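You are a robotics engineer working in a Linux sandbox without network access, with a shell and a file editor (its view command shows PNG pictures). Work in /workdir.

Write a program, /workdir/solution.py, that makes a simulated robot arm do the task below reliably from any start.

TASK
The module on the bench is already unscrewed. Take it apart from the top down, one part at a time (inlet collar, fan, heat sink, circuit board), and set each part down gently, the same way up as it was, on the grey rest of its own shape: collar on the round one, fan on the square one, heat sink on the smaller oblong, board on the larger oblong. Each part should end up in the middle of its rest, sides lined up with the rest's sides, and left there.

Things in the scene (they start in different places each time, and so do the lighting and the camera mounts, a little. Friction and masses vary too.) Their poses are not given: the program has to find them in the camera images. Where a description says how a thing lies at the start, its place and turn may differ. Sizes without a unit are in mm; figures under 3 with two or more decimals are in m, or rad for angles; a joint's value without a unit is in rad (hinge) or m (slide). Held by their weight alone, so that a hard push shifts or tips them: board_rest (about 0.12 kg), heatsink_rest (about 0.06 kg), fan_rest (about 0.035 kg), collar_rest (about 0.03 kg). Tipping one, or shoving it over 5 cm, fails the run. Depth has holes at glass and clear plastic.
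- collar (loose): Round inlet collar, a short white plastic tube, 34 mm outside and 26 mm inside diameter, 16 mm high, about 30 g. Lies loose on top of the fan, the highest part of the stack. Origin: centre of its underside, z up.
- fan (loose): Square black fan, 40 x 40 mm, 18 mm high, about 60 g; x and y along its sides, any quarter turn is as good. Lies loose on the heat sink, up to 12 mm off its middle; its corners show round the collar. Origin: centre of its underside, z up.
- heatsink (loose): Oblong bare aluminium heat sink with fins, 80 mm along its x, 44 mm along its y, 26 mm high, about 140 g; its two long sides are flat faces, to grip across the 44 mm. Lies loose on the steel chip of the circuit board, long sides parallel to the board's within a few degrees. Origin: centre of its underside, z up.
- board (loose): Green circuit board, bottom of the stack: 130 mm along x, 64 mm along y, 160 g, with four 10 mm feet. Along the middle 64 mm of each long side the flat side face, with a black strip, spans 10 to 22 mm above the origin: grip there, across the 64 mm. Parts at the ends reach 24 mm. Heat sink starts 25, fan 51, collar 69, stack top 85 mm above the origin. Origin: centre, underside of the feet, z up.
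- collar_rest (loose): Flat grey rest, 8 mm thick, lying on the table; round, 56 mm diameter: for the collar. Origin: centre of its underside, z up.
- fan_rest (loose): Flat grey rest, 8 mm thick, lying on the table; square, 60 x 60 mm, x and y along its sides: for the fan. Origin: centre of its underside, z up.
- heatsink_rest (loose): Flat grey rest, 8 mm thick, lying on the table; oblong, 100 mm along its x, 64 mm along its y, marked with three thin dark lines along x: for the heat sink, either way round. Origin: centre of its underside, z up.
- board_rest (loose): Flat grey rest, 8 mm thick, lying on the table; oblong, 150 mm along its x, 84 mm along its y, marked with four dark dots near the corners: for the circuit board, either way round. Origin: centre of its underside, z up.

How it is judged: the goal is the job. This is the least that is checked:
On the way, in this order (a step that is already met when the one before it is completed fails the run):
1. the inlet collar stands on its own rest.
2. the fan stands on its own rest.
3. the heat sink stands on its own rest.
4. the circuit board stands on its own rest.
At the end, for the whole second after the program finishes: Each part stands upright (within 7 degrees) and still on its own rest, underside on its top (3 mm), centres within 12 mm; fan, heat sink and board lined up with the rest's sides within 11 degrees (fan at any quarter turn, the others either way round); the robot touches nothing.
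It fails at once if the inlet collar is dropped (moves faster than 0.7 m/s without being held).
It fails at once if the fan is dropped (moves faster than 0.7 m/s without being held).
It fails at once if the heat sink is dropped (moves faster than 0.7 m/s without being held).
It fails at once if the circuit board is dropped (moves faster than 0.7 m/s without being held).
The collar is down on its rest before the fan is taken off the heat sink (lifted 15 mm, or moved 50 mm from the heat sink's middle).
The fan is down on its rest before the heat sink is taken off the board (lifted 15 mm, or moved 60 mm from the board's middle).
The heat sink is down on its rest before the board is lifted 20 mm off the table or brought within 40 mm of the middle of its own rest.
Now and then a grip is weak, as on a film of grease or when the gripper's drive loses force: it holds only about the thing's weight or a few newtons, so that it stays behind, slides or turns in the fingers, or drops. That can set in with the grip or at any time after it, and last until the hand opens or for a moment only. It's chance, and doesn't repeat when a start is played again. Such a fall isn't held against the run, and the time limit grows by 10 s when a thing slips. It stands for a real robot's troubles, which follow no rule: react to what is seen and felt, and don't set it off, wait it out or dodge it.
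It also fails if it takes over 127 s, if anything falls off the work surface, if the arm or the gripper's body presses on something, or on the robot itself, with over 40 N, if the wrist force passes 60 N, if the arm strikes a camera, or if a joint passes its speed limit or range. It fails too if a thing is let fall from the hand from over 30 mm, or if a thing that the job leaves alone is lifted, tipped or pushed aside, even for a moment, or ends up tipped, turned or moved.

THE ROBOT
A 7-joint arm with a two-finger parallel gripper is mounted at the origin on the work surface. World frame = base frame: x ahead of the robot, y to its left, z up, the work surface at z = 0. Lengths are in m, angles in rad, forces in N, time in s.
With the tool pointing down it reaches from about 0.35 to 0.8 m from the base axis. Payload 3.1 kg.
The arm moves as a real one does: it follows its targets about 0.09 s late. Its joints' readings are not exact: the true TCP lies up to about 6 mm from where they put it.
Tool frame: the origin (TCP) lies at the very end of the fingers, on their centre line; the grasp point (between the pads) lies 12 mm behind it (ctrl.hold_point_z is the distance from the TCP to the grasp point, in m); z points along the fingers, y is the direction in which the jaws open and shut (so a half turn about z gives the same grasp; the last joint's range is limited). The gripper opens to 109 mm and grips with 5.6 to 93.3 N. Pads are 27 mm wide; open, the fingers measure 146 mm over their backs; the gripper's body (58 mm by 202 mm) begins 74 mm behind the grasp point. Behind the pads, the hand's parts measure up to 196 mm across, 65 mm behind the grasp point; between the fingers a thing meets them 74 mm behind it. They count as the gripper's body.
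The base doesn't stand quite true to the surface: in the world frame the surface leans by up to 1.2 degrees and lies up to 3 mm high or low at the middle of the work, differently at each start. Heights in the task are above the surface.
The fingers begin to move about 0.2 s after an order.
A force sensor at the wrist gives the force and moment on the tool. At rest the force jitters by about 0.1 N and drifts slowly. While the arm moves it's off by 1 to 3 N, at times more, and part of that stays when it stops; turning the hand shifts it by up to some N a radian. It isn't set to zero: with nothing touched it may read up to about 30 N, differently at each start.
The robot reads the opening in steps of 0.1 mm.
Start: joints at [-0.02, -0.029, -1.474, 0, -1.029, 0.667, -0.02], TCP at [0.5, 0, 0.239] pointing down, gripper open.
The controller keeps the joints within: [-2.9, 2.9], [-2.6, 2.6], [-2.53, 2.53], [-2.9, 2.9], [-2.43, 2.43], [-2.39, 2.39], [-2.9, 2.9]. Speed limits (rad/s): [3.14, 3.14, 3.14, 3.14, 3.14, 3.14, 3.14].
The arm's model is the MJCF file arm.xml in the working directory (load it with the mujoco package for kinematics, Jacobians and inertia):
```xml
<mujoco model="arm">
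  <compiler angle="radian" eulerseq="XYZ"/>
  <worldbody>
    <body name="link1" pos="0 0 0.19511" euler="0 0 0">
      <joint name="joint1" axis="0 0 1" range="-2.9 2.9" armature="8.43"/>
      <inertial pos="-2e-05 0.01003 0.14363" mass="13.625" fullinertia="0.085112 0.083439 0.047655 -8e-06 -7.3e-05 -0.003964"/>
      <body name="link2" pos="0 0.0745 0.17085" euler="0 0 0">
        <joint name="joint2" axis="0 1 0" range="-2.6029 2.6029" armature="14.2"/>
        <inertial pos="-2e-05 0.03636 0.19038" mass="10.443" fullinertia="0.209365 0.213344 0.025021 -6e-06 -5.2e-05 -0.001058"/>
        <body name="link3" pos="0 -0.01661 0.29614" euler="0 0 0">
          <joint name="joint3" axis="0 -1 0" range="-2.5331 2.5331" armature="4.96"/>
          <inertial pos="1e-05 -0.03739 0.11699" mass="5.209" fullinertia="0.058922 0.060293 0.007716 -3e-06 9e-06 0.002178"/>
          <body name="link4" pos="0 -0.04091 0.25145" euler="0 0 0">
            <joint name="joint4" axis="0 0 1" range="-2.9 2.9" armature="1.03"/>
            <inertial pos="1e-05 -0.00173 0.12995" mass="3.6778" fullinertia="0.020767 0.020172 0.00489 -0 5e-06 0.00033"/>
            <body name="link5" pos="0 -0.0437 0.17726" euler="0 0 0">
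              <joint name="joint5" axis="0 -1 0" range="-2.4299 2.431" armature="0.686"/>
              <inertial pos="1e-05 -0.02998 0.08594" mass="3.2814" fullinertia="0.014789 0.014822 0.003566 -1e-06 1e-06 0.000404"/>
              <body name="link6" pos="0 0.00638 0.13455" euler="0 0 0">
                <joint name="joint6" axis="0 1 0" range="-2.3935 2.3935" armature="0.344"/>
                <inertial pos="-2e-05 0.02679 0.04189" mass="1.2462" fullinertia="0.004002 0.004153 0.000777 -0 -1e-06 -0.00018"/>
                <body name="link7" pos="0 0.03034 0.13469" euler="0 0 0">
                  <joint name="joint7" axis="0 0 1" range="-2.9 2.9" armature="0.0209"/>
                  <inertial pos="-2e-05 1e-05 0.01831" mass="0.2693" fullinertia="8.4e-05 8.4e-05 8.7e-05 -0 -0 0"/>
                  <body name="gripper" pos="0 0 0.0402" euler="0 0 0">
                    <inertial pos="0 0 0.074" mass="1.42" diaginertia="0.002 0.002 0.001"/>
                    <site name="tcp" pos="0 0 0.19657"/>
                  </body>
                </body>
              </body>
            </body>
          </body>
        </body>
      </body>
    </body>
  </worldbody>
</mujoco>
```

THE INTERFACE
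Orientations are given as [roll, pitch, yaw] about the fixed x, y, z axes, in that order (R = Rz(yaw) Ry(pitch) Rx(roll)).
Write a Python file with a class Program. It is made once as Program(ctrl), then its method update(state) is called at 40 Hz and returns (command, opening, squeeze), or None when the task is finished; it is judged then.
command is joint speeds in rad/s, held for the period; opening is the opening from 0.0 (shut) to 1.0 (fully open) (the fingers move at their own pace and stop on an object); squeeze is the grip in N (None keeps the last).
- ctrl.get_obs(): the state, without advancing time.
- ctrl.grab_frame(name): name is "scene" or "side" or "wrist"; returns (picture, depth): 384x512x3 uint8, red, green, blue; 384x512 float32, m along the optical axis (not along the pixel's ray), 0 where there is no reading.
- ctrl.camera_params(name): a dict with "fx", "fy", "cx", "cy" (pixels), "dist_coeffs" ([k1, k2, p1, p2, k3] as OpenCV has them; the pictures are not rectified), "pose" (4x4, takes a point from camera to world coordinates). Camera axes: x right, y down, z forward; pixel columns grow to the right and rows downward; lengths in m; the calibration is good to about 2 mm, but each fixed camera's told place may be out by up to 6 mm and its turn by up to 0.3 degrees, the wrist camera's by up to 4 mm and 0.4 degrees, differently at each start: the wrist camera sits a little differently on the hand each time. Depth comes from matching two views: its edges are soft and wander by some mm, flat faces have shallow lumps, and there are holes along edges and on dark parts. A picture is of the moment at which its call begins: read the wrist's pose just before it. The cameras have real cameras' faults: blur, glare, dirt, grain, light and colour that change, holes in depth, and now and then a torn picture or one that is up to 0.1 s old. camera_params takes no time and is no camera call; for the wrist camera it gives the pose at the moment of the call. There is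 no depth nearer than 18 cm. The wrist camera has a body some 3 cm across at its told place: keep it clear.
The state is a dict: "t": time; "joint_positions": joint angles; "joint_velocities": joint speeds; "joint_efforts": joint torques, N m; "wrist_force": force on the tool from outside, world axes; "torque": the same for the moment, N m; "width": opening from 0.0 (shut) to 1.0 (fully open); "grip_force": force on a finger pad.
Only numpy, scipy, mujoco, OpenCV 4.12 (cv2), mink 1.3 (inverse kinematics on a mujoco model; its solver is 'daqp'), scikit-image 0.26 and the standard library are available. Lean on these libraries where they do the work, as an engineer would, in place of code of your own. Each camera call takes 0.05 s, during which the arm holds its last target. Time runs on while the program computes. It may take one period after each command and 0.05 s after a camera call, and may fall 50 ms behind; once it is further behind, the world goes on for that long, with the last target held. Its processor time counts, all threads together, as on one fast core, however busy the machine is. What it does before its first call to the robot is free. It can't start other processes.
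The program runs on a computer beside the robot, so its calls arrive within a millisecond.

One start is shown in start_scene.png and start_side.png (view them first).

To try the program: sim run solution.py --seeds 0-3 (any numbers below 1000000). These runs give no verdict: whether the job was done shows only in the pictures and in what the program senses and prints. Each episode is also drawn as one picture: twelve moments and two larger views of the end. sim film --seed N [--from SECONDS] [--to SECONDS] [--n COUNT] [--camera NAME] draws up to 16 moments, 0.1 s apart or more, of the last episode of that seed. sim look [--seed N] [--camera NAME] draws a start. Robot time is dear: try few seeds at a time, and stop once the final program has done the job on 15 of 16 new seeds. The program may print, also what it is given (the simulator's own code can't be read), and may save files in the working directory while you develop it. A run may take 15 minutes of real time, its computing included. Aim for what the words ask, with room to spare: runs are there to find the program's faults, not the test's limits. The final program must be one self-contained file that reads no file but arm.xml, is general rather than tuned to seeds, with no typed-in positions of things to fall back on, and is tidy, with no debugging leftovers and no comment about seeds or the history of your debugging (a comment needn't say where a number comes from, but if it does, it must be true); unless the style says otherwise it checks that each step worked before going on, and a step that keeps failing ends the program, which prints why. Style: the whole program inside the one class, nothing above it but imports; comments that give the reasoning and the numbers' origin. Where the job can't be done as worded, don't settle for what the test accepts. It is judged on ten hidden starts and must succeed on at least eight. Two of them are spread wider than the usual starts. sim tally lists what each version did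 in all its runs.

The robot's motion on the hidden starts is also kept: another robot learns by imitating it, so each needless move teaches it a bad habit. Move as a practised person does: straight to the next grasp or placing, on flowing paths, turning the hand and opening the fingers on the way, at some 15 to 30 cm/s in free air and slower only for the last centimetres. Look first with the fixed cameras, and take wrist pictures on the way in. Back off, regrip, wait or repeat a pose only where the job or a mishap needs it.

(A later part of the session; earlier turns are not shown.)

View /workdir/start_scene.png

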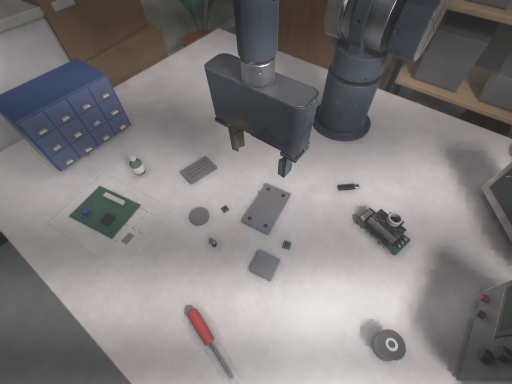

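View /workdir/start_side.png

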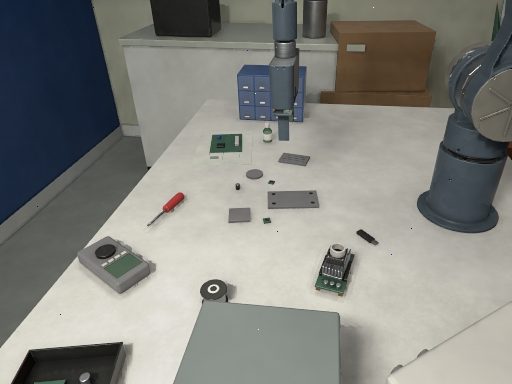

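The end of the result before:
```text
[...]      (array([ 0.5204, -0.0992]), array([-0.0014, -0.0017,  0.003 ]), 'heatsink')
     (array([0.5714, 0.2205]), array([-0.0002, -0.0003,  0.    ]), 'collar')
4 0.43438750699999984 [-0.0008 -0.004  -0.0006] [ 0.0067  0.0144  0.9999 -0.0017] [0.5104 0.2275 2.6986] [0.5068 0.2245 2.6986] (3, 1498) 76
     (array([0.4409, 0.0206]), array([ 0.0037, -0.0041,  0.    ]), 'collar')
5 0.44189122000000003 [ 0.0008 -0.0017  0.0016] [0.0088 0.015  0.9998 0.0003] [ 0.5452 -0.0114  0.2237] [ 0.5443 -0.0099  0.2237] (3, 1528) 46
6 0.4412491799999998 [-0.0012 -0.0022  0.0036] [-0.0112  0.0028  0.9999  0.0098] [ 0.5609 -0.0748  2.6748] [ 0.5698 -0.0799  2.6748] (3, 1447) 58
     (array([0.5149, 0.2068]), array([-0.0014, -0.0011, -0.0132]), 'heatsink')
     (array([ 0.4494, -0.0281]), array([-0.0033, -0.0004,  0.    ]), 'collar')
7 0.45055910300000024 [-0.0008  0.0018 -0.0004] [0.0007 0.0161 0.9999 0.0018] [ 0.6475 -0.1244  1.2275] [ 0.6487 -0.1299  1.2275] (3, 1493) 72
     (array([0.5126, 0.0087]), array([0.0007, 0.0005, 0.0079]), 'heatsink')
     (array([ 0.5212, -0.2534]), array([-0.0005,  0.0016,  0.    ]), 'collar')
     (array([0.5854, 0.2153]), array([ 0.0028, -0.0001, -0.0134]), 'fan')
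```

```bash
cd /workdir; cat > dev.sh <<'E'
cat solution.py devtail.py > dev.py; sim run dev.py --seeds $1
E
time sh dev.sh 0-1
```

```text
seed 0: ran (24.24 s, 0.39 s of it while the program computed)
  peaks (forces smoothed over 0.04 s; joint_speed as a share of its limit): {'wrist_N': 11.48, 'joint_speed': 0.54}
  printed:
    /workdir/logs/001.pkl
    5.6 s: the collar is on its rest, 1.6 mm and 0.0 degrees off.
    11.1 s: the fan is on its rest, 1.7 mm and 1.1 degrees off.
    16.6 s: the heatsink is on its rest, 1.4 mm and 1.1 degrees off.
    22.5 s: the board is on its rest, 3.0 mm and 0.0 degrees off.
    All four parts stand on their rests.
seed 1: ran (24.08 s, 0.36 s of it while the program computed)
  peaks (forces smoothed over 0.04 s; joint_speed as a share of its limit): {'wrist_N': 6.85, 'joint_speed': 0.56}
  printed:
    /workdir/logs/000.pkl
    5.2 s: the collar is on its rest, 1.4 mm and 0.0 degrees off.
    10.3 s: the fan is on its rest, 2.7 mm and 0.4 degrees off.
    16.2 s: the heatsink is on its rest, 0.8 mm and 0.7 degrees off.
    22.4 s: the board is on its rest, 0.9 mm and 0.5 degrees off.
    All four parts stand on their rests.
seed 0 drawn, picture: /workdir/pics/film_11_0.png
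seed 1 drawn, picture: /workdir/pics/film_11_1.png
2 run

real	0m23.814s
user	0m0.038s
sys	0m0.003s
```

View /workdir/pics/film_11_0.png

```bash
cd /workdir; python -c "import matplotlib" ; cat > plot.py <<'E'
import pickle,sys,numpy as np,cv2
d=pickle.load(open(f'logs/{int(sys.argv[1]):03d}.pkl','rb'));L=d['log']
g=lambda k:np.array([l[k] for l in L])
t=g('t');t0,t1=(float(sys.argv[2]),float(sys.argv[3])) if len(sys.argv)>2 else (0,t[-1])
H=g('hand');P=g('pose');F=g('wrist_force');F=F-F[0]
v=np.linalg.norm(np.gradient(H,t,axis=0),axis=1)
Pl=np.array([np.interp(t-.105,t,P[:,i]) for i in range(3)]).T
panels=[('z',[H[:,2],P[:,2]]),('speed',[v]),('err mm',list((H-Pl).T*1000)),('F',list(F.T)),('gap/grip',[g('width')*109,g('grip_force')]),('torque',list((g('torque')-g('torque')[0]).T)),('q',list(g('joint_positions').T))]
W,h=1800,190;im=np.full((h*len(panels),W,3),255,np.uint8);m=(t>=t0)&(t<=t1)
cols=[(0,0,220),(0,160,0),(220,0,0),(0,0,0),(200,0,200),(0,150,200),(150,150,0)]
X=lambda x:(x-t0)/(t1-t0)*(W-60)+55
for i,(n,ys) in enumerate(panels):
    lo=min(y[m].min() for y in ys);hi=max(y[m].max() for y in ys)+1e-9
    for s in np.arange(np.ceil(t0),t1):cv2.line(im,(int(X(s)),i*h),(int(X(s)),i*h+h),(225,)*3);cv2.putText(im,'%d'%s,(int(X(s)),i*h+h-2),0,.35,(90,)*3)
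    for f in np.linspace(0,1,5):
        y=int(i*h+h-12-f*(h-24));cv2.line(im,(55,y),(W,y),(225,)*3);cv2.putText(im,'%.3g'%(lo+f*(hi-lo)),(0,y),0,.4,(0,0,0))
    for y,c in zip(ys,cols):cv2.polylines(im,[np.int32(np.c_[X(t[m]),i*h+h-12-(y[m]-lo)/(hi-lo)*(h-24)])],0,c,1,cv2.LINE_AA)
    cv2.putText(im,n,(60,i*h+20),0,.6,(0,0,0))
cv2.imwrite('a.png',im);print('cpu',np.median(g('cpu')),np.sort(g('cpu'))[-12:].round(3))
E
python plot.py 1
```

View /workdir/a.png

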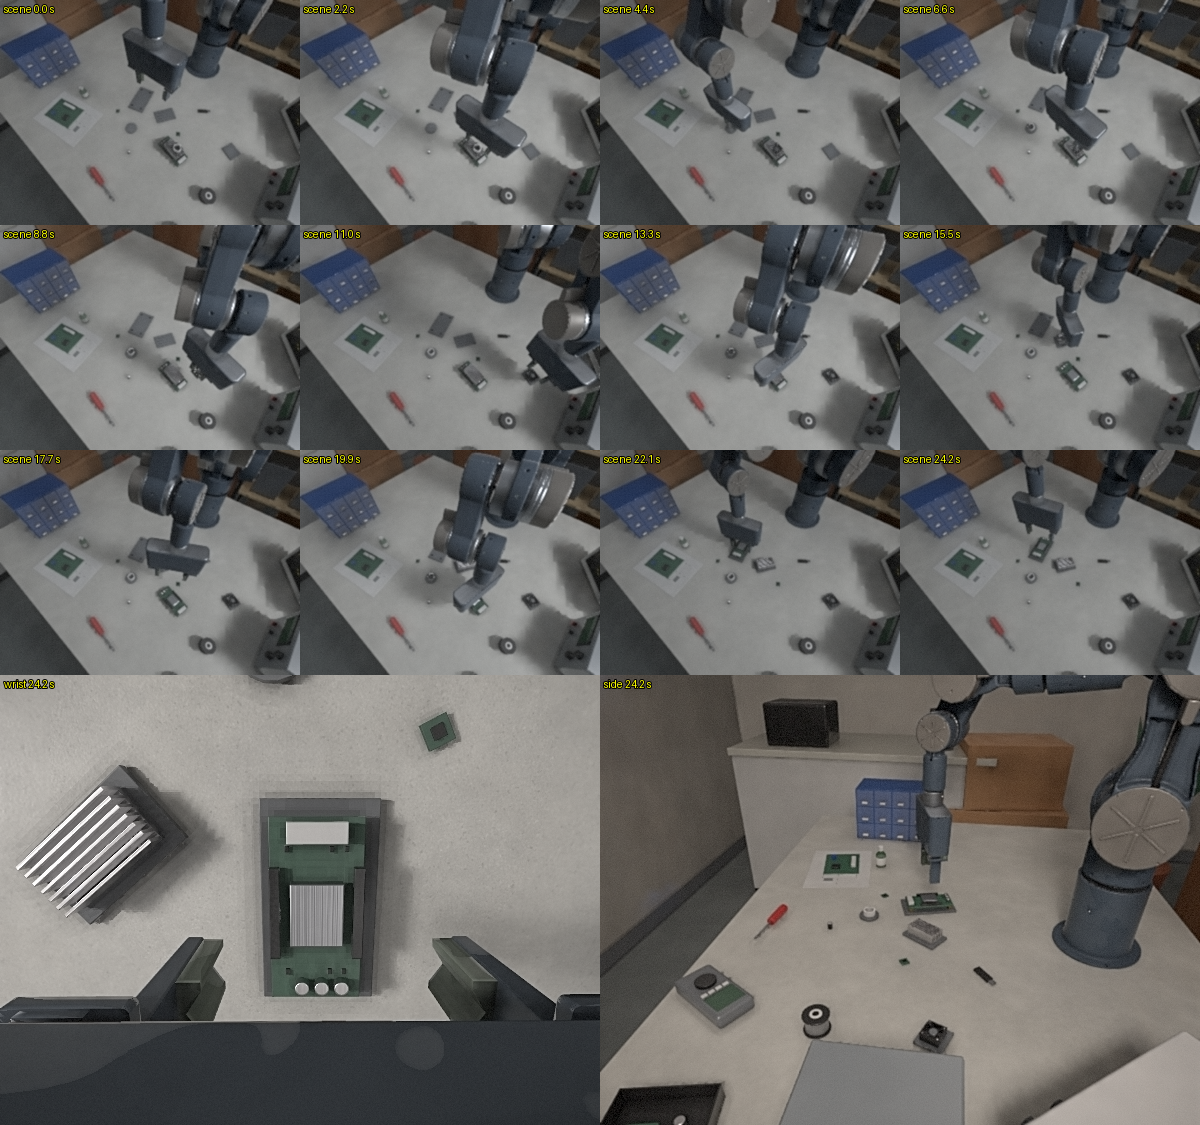

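```text
cpu 0.0 [0.001 0.001 0.001 0.021 0.021 0.022 0.023 0.025 0.03  0.03  0.03  0.482]
Traceback (most recent call last):
  File "<string>", line 1, in <module>
    import matplotlib
ModuleNotFoundError: No module named 'matplotlib'
```

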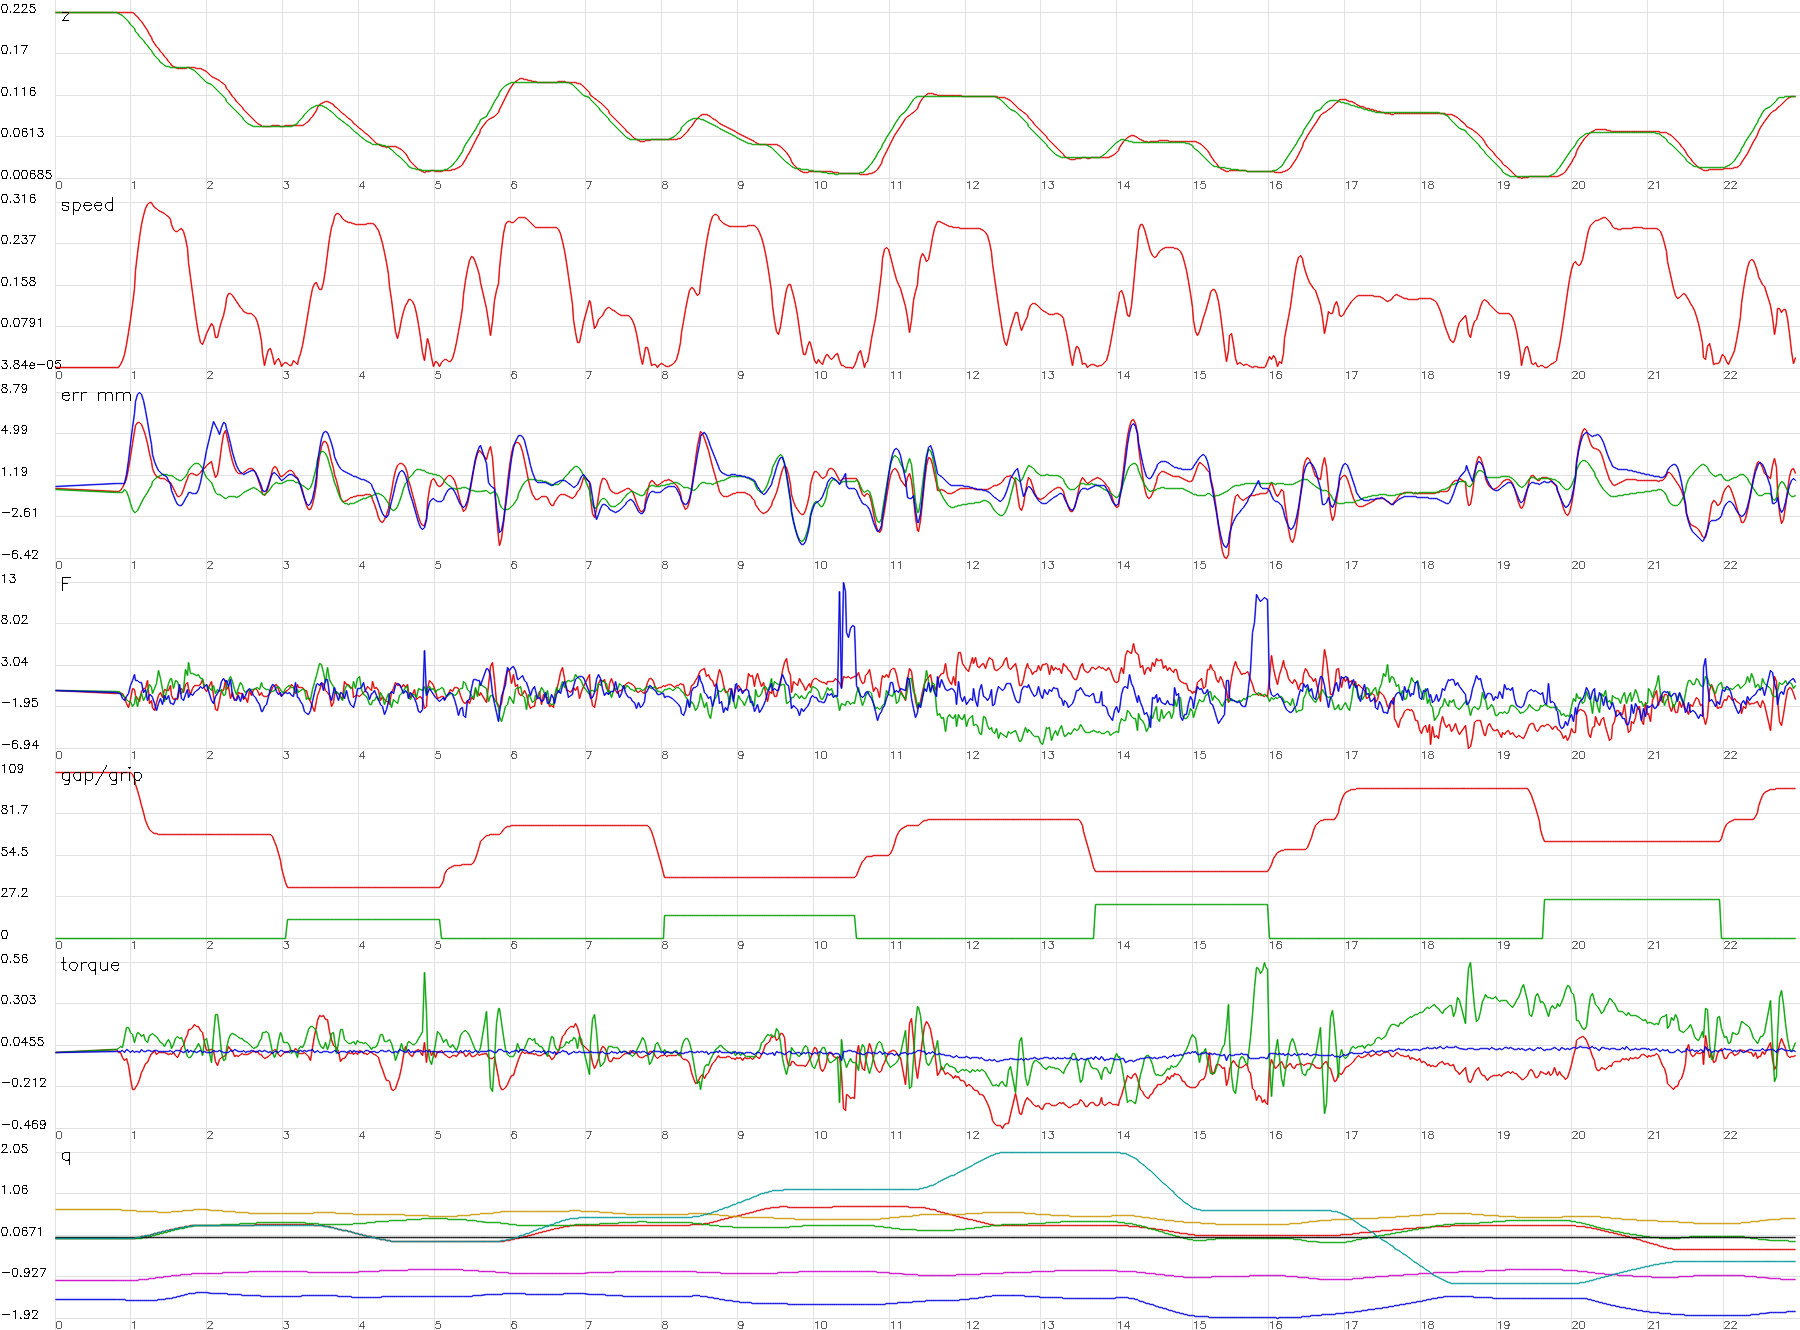

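```bash
cd /workdir; cat > id.py <<'E'
import pickle,sys,numpy as np
from scipy.ndimage import gaussian_filter1d as gf
np.set_printoptions(precision=4,suppress=True,linewidth=200)
for n in (0,1):
    d=pickle.load(open(f'logs/{n:03d}.pkl','rb'));L=d['log']
    g=lambda k:np.array([l[k] for l in L])
    t=g('t');H=g('hand');P=g('pose');F=g('wrist_force');G=g('grip_force');gr=g('ground')
    rel=np.flatnonzero((G[:-1]>1)&(G[1:]<1))
    for i,grip in zip(rel,(5,6,8,8)):
        s=slice(i-30,i+1)
        print('t',t[i],'held',L[i]['width']*109);print(' z',((H[s,2]-gr[s])*1000-8-grip).round(1));print(' c',((P[s,2]-gr[s])*1000-8-grip).round(1));print(' F',(F[s,2]-np.median(F[s,2])).round(1))
    # target reconstruction
    ref=g('ref');q=g('joint_positions');pre=np.vstack([q[:1],ref[:-1]])
    due=np.array([np.interp(t-.08,t,pre[:,j]) for j in range(7)]).T
    tgt=ref+np.cumsum(np.clip(2*(due-q),-.1,.1),0)*.025
    tt=np.arange(.8,t[-1],.025)
    tp=np.vstack([q[:1],tgt[:-1]]);T=np.c_[t,t+.0249].ravel();TG=np.stack([tp,tgt],1).reshape(-1,7)
    if n==1:
      import cv2
      im=np.full((1200,1800,3),255,np.uint8)
      for k,j in enumerate((0,1,2,4,5,6)):
        a=np.interp(tt-.08,T,TG[:,j]);e=np.interp(tt,t,q[:,j])-a;v=np.gradient(a,.025);ac=np.gradient(gf(v,2),.025)
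        for y,c in ((e/.015,(0,0,255)),(v/abs(v).max(),(0,160,0)),(ac/abs(ac).max(),(255,0,0)),(0*e,(0,0,0))):
            cv2.polylines(im,[np.int32(np.c_[tt*140,k*200+100-y*90])],0,c,1,cv2.LINE_AA)
      cv2.imwrite('a.png',im)
E
python id.py
```

View /workdir/a.png

```text
t 4.6583 held 33.054763210824646
 z [24.5 22.9 21.3 19.7 18.  16.  13.7 11.4  9.1  7.   5.3  4.1  3.4  3.1  3.1  3.2  3.3  3.3  3.1  2.8  2.3  1.8  1.6  1.7  1.6  1.6  1.6  1.7  1.7  1.7  1.7]
 c [16.  13.5 11.1  9.1  7.5  6.4  5.6  5.1  4.7  4.3  3.9  3.6  3.2  2.8  2.5  2.1  1.7  1.4  1.   0.6  0.3 -0.1  1.6  1.6  1.6  1.6  1.6  1.6  1.6  1.6  1.6]
 F [-0.5 -1.5 -1.1  0.  -0.3 -0.   0.3 -0.3 -1.  -0.9 -1.  -1.3 -1.4 -1.3 -0.4 -0.2  0.1  0.7  0.6  0.3  0.4 -0.   9.9  4.1  8.2  7.8  5.1  4.7  4.4  3.8  3.5]
t 9.7333 held 39.77234412141159
 z [22.  19.2 16.4 13.6 10.9  8.3  6.1  4.4  3.2  2.5  2.3  2.5  2.8  3.1  3.2  3.2  3.1  2.8  2.4  2.   1.5  1.1  0.7  0.7  0.6  0.6  0.6  0.6  0.6  0.6  0.6]
 c [11.1  9.1  7.5  6.4  5.6  5.1  4.7  4.3  3.9  3.6  3.2  2.8  2.5  2.1  1.7  1.4  1.   0.6  0.3 -0.1 -0.5 -0.8  0.7  0.7  0.7  0.7  0.7  0.7  0.7  0.7  0.7]
 F [ 0.  -1.  -0.6 -0.8 -0.8 -0.9 -0.7 -1.  -1.3 -0.8 -0.6 -0.3  0.2  0.1  0.6  0.4  0.2 -0.1  0.2 -0.3 -0.3 -0.2  5.2  1.3 13.1  2.6  1.3  6.3  6.9  4.5  4.1]
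t 15.5333 held 43.71759005302614
 z [16.4 13.3 10.2  7.4  5.1  3.3  2.   1.4  1.3  1.6  2.   2.3  2.5  2.5  2.2  1.9  1.6  1.4  1.1  0.9  0.6  0.3  0.2 -0.  -0.3 -0.5 -0.6 -0.5 -0.5 -0.5 -0.5]
 c [ 7.5  6.4  5.6  5.1  4.7  4.3  3.9  3.6  3.2  2.8  2.5  2.1  1.7  1.4  1.   0.6  0.3 -0.1 -0.5 -0.8 -1.2 -1.6  0.2  0.2  0.2  0.2  0.2  0.2  0.2  0.2  0.2]
 F [-0.1 -0.6 -0.6 -0.  -0.4 -1.2 -1.7 -1.5 -0.6 -0.   0.1  0.8  1.   0.7  0.3  0.  -0.3 -0.4 -0.2 -0.2 -0.2  3.6  4.1  4.5  4.5  3.9  2.3  0.8  3.1  1.7  3.1]
t 21.7583 held 63.65707624794295
 z [24.  21.6 19.1 16.5 13.8 11.1  8.5  6.1  4.2  2.8  2.   1.7  1.8  2.2  2.5  2.8  2.9  2.8  2.5  2.1  1.7  1.2  1.2  1.2  1.1  1.2  1.1  1.2  1.2  1.2  1.2]
 c [13.5 11.1  9.1  7.5  6.4  5.6  5.1  4.7  4.3  3.9  3.6  3.2  2.8  2.5  2.1  1.7  1.4  1.   0.6  0.3 -0.1 -0.5  1.2  1.2  1.2  1.2  1.2  1.2  1.2  1.2  1.2]
 F [ 0.5 -0.2  0.  -0.4 -0.2 -1.3 -1.9 -2.9 -2.6 -2.5 -2.2 -1.9 -1.4 -0.7 -0.4  0.   0.3  0.2  0.2 -0.5 -0.8  0.4  5.   1.5 13.5  5.3  6.5  6.   6.   4.9  5.6]
t 5.0667 held 33.374648016090696
 z [34.9 34.4 34.3 34.6 34.9 35.2 35.3 35.  34.1 32.6 30.6 28.1 25.3 22.3 19.1 15.9 12.7  9.7  7.   4.7  3.   1.9  1.5  1.9  2.3  2.7  2.9  2.9  2.8  2.7  2.7]
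 c [36.9 36.4 35.6 34.4 32.8 30.8 28.5 26.1 23.7 21.2 18.7 16.  13.5 11.1  9.1  7.5  6.4  5.6  5.1  4.7  4.3  3.9  3.9  3.9  3.9  3.9  3.9  3.9  3.9  3.9  3.9]
 F [-1.5 -2.4 -1.8 -0.9  0.   0.3  0.1  1.   1.4  1.2  0.7  0.1  0.5  0.1 -0.4  0.2 -0.2 -0.5 -1.1 -2.  -2.2 -1.8  5.3 -0.1  0.1  0.7  0.4  0.  -0.4 -0.6 -0.9]
t 10.5417 held 39.77234412141159
 z [ 5.   2.9  1.4  0.5  0.2  0.5  0.9  1.4  1.7  1.8  1.6  1.3  1.1  1.1  1.1  1.2  1.2  1.1  0.9  0.5 -0.  -0.6 -1.2 -1.2 -1.2 -1.2 -1.2 -1.2 -1.2 -1.2 -1.2]
 c [ 5.1  4.7  4.3  3.9  3.6  3.2  2.8  2.5  2.1  1.7  1.4  1.   0.6  0.3 -0.1 -0.5 -0.8 -1.2 -1.6 -1.9 -2.3 -2.7 -1.2 -1.2 -1.2 -1.2 -1.2 -1.2 -1.2 -1.2 -1.2]
 F [-1.4 -2.2 -1.3 -1.7 -1.4 -1.1 -0.6 -0.1  0.2  0.  -0.  -0.6 -0.5 -0.6 -0.6 -0.   0.4  0.3  0.4 -0.1  0.2  0.  12.7  1.  13.8 12.8  7.8  7.2  8.3  8.7  8.5]
t 15.9917 held 43.93084658987018
 z [20.  16.4 12.8  9.3  6.2  3.6  1.6  0.3 -0.3 -0.2  0.1  0.5  0.6  0.6  0.5  0.3  0.2  0.  -0.1 -0.2 -0.3 -0.4 -0.4 -0.4 -0.4 -0.4 -0.4 -0.4 -0.4 -0.4 -0.4]
 c [ 9.1  7.5  6.4  5.6  5.1  4.7  4.3  3.9  3.6  3.2  2.8  2.5  2.1  1.7  1.4  1.   0.6  0.3 -0.1 -0.5 -0.8 -1.2 -0.4 -0.4 -0.4 -0.4 -0.4 -0.4 -0.4 -0.4 -0.4]
 F [-0.4 -0.5 -1.3 -2.1 -2.8 -2.4 -2.1 -1.7  2.4  2.3  0.3  0.  -0.1 -0.2 -0.3 -0.2 -0.7 -0.8 -0.8  0.3  1.6  3.5  8.1  9.3 12.7 12.2 11.9 12.1 12.3 12.2 12. ]
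t 21.9417 held 63.65707624794295
 z [50.8 50.6 50.1 49.2 47.9 46.2 44.  41.5 38.8 35.7 32.4 29.  25.6 22.2 18.9 15.8 12.8 10.   7.3  5.   3.1  1.7  0.9  0.8  1.   1.2  1.3  1.3  1.3  1.4  1.5]
 c [45.7 43.7 41.4 38.9 36.4 33.9 31.5 29.  26.5 24.1 21.5 18.9 16.2 13.6 11.2  9.1  7.5  6.4  5.6  5.1  4.7  4.3  4.3  4.3  4.3  4.3  4.3  4.3  4.3  4.3  4.3]
 F [ 1.1  1.2  1.2  1.3  0.7  0.7  1.   1.   0.1  1.1  0.5 -0.2 -1.2 -1.1 -0.1 -1.3 -1.  -1.2 -1.5 -2.  -1.5 -1.7  4.2  5.2  2.2 -0.   0.3 -0.  -0.6  0.  -0.3]
```

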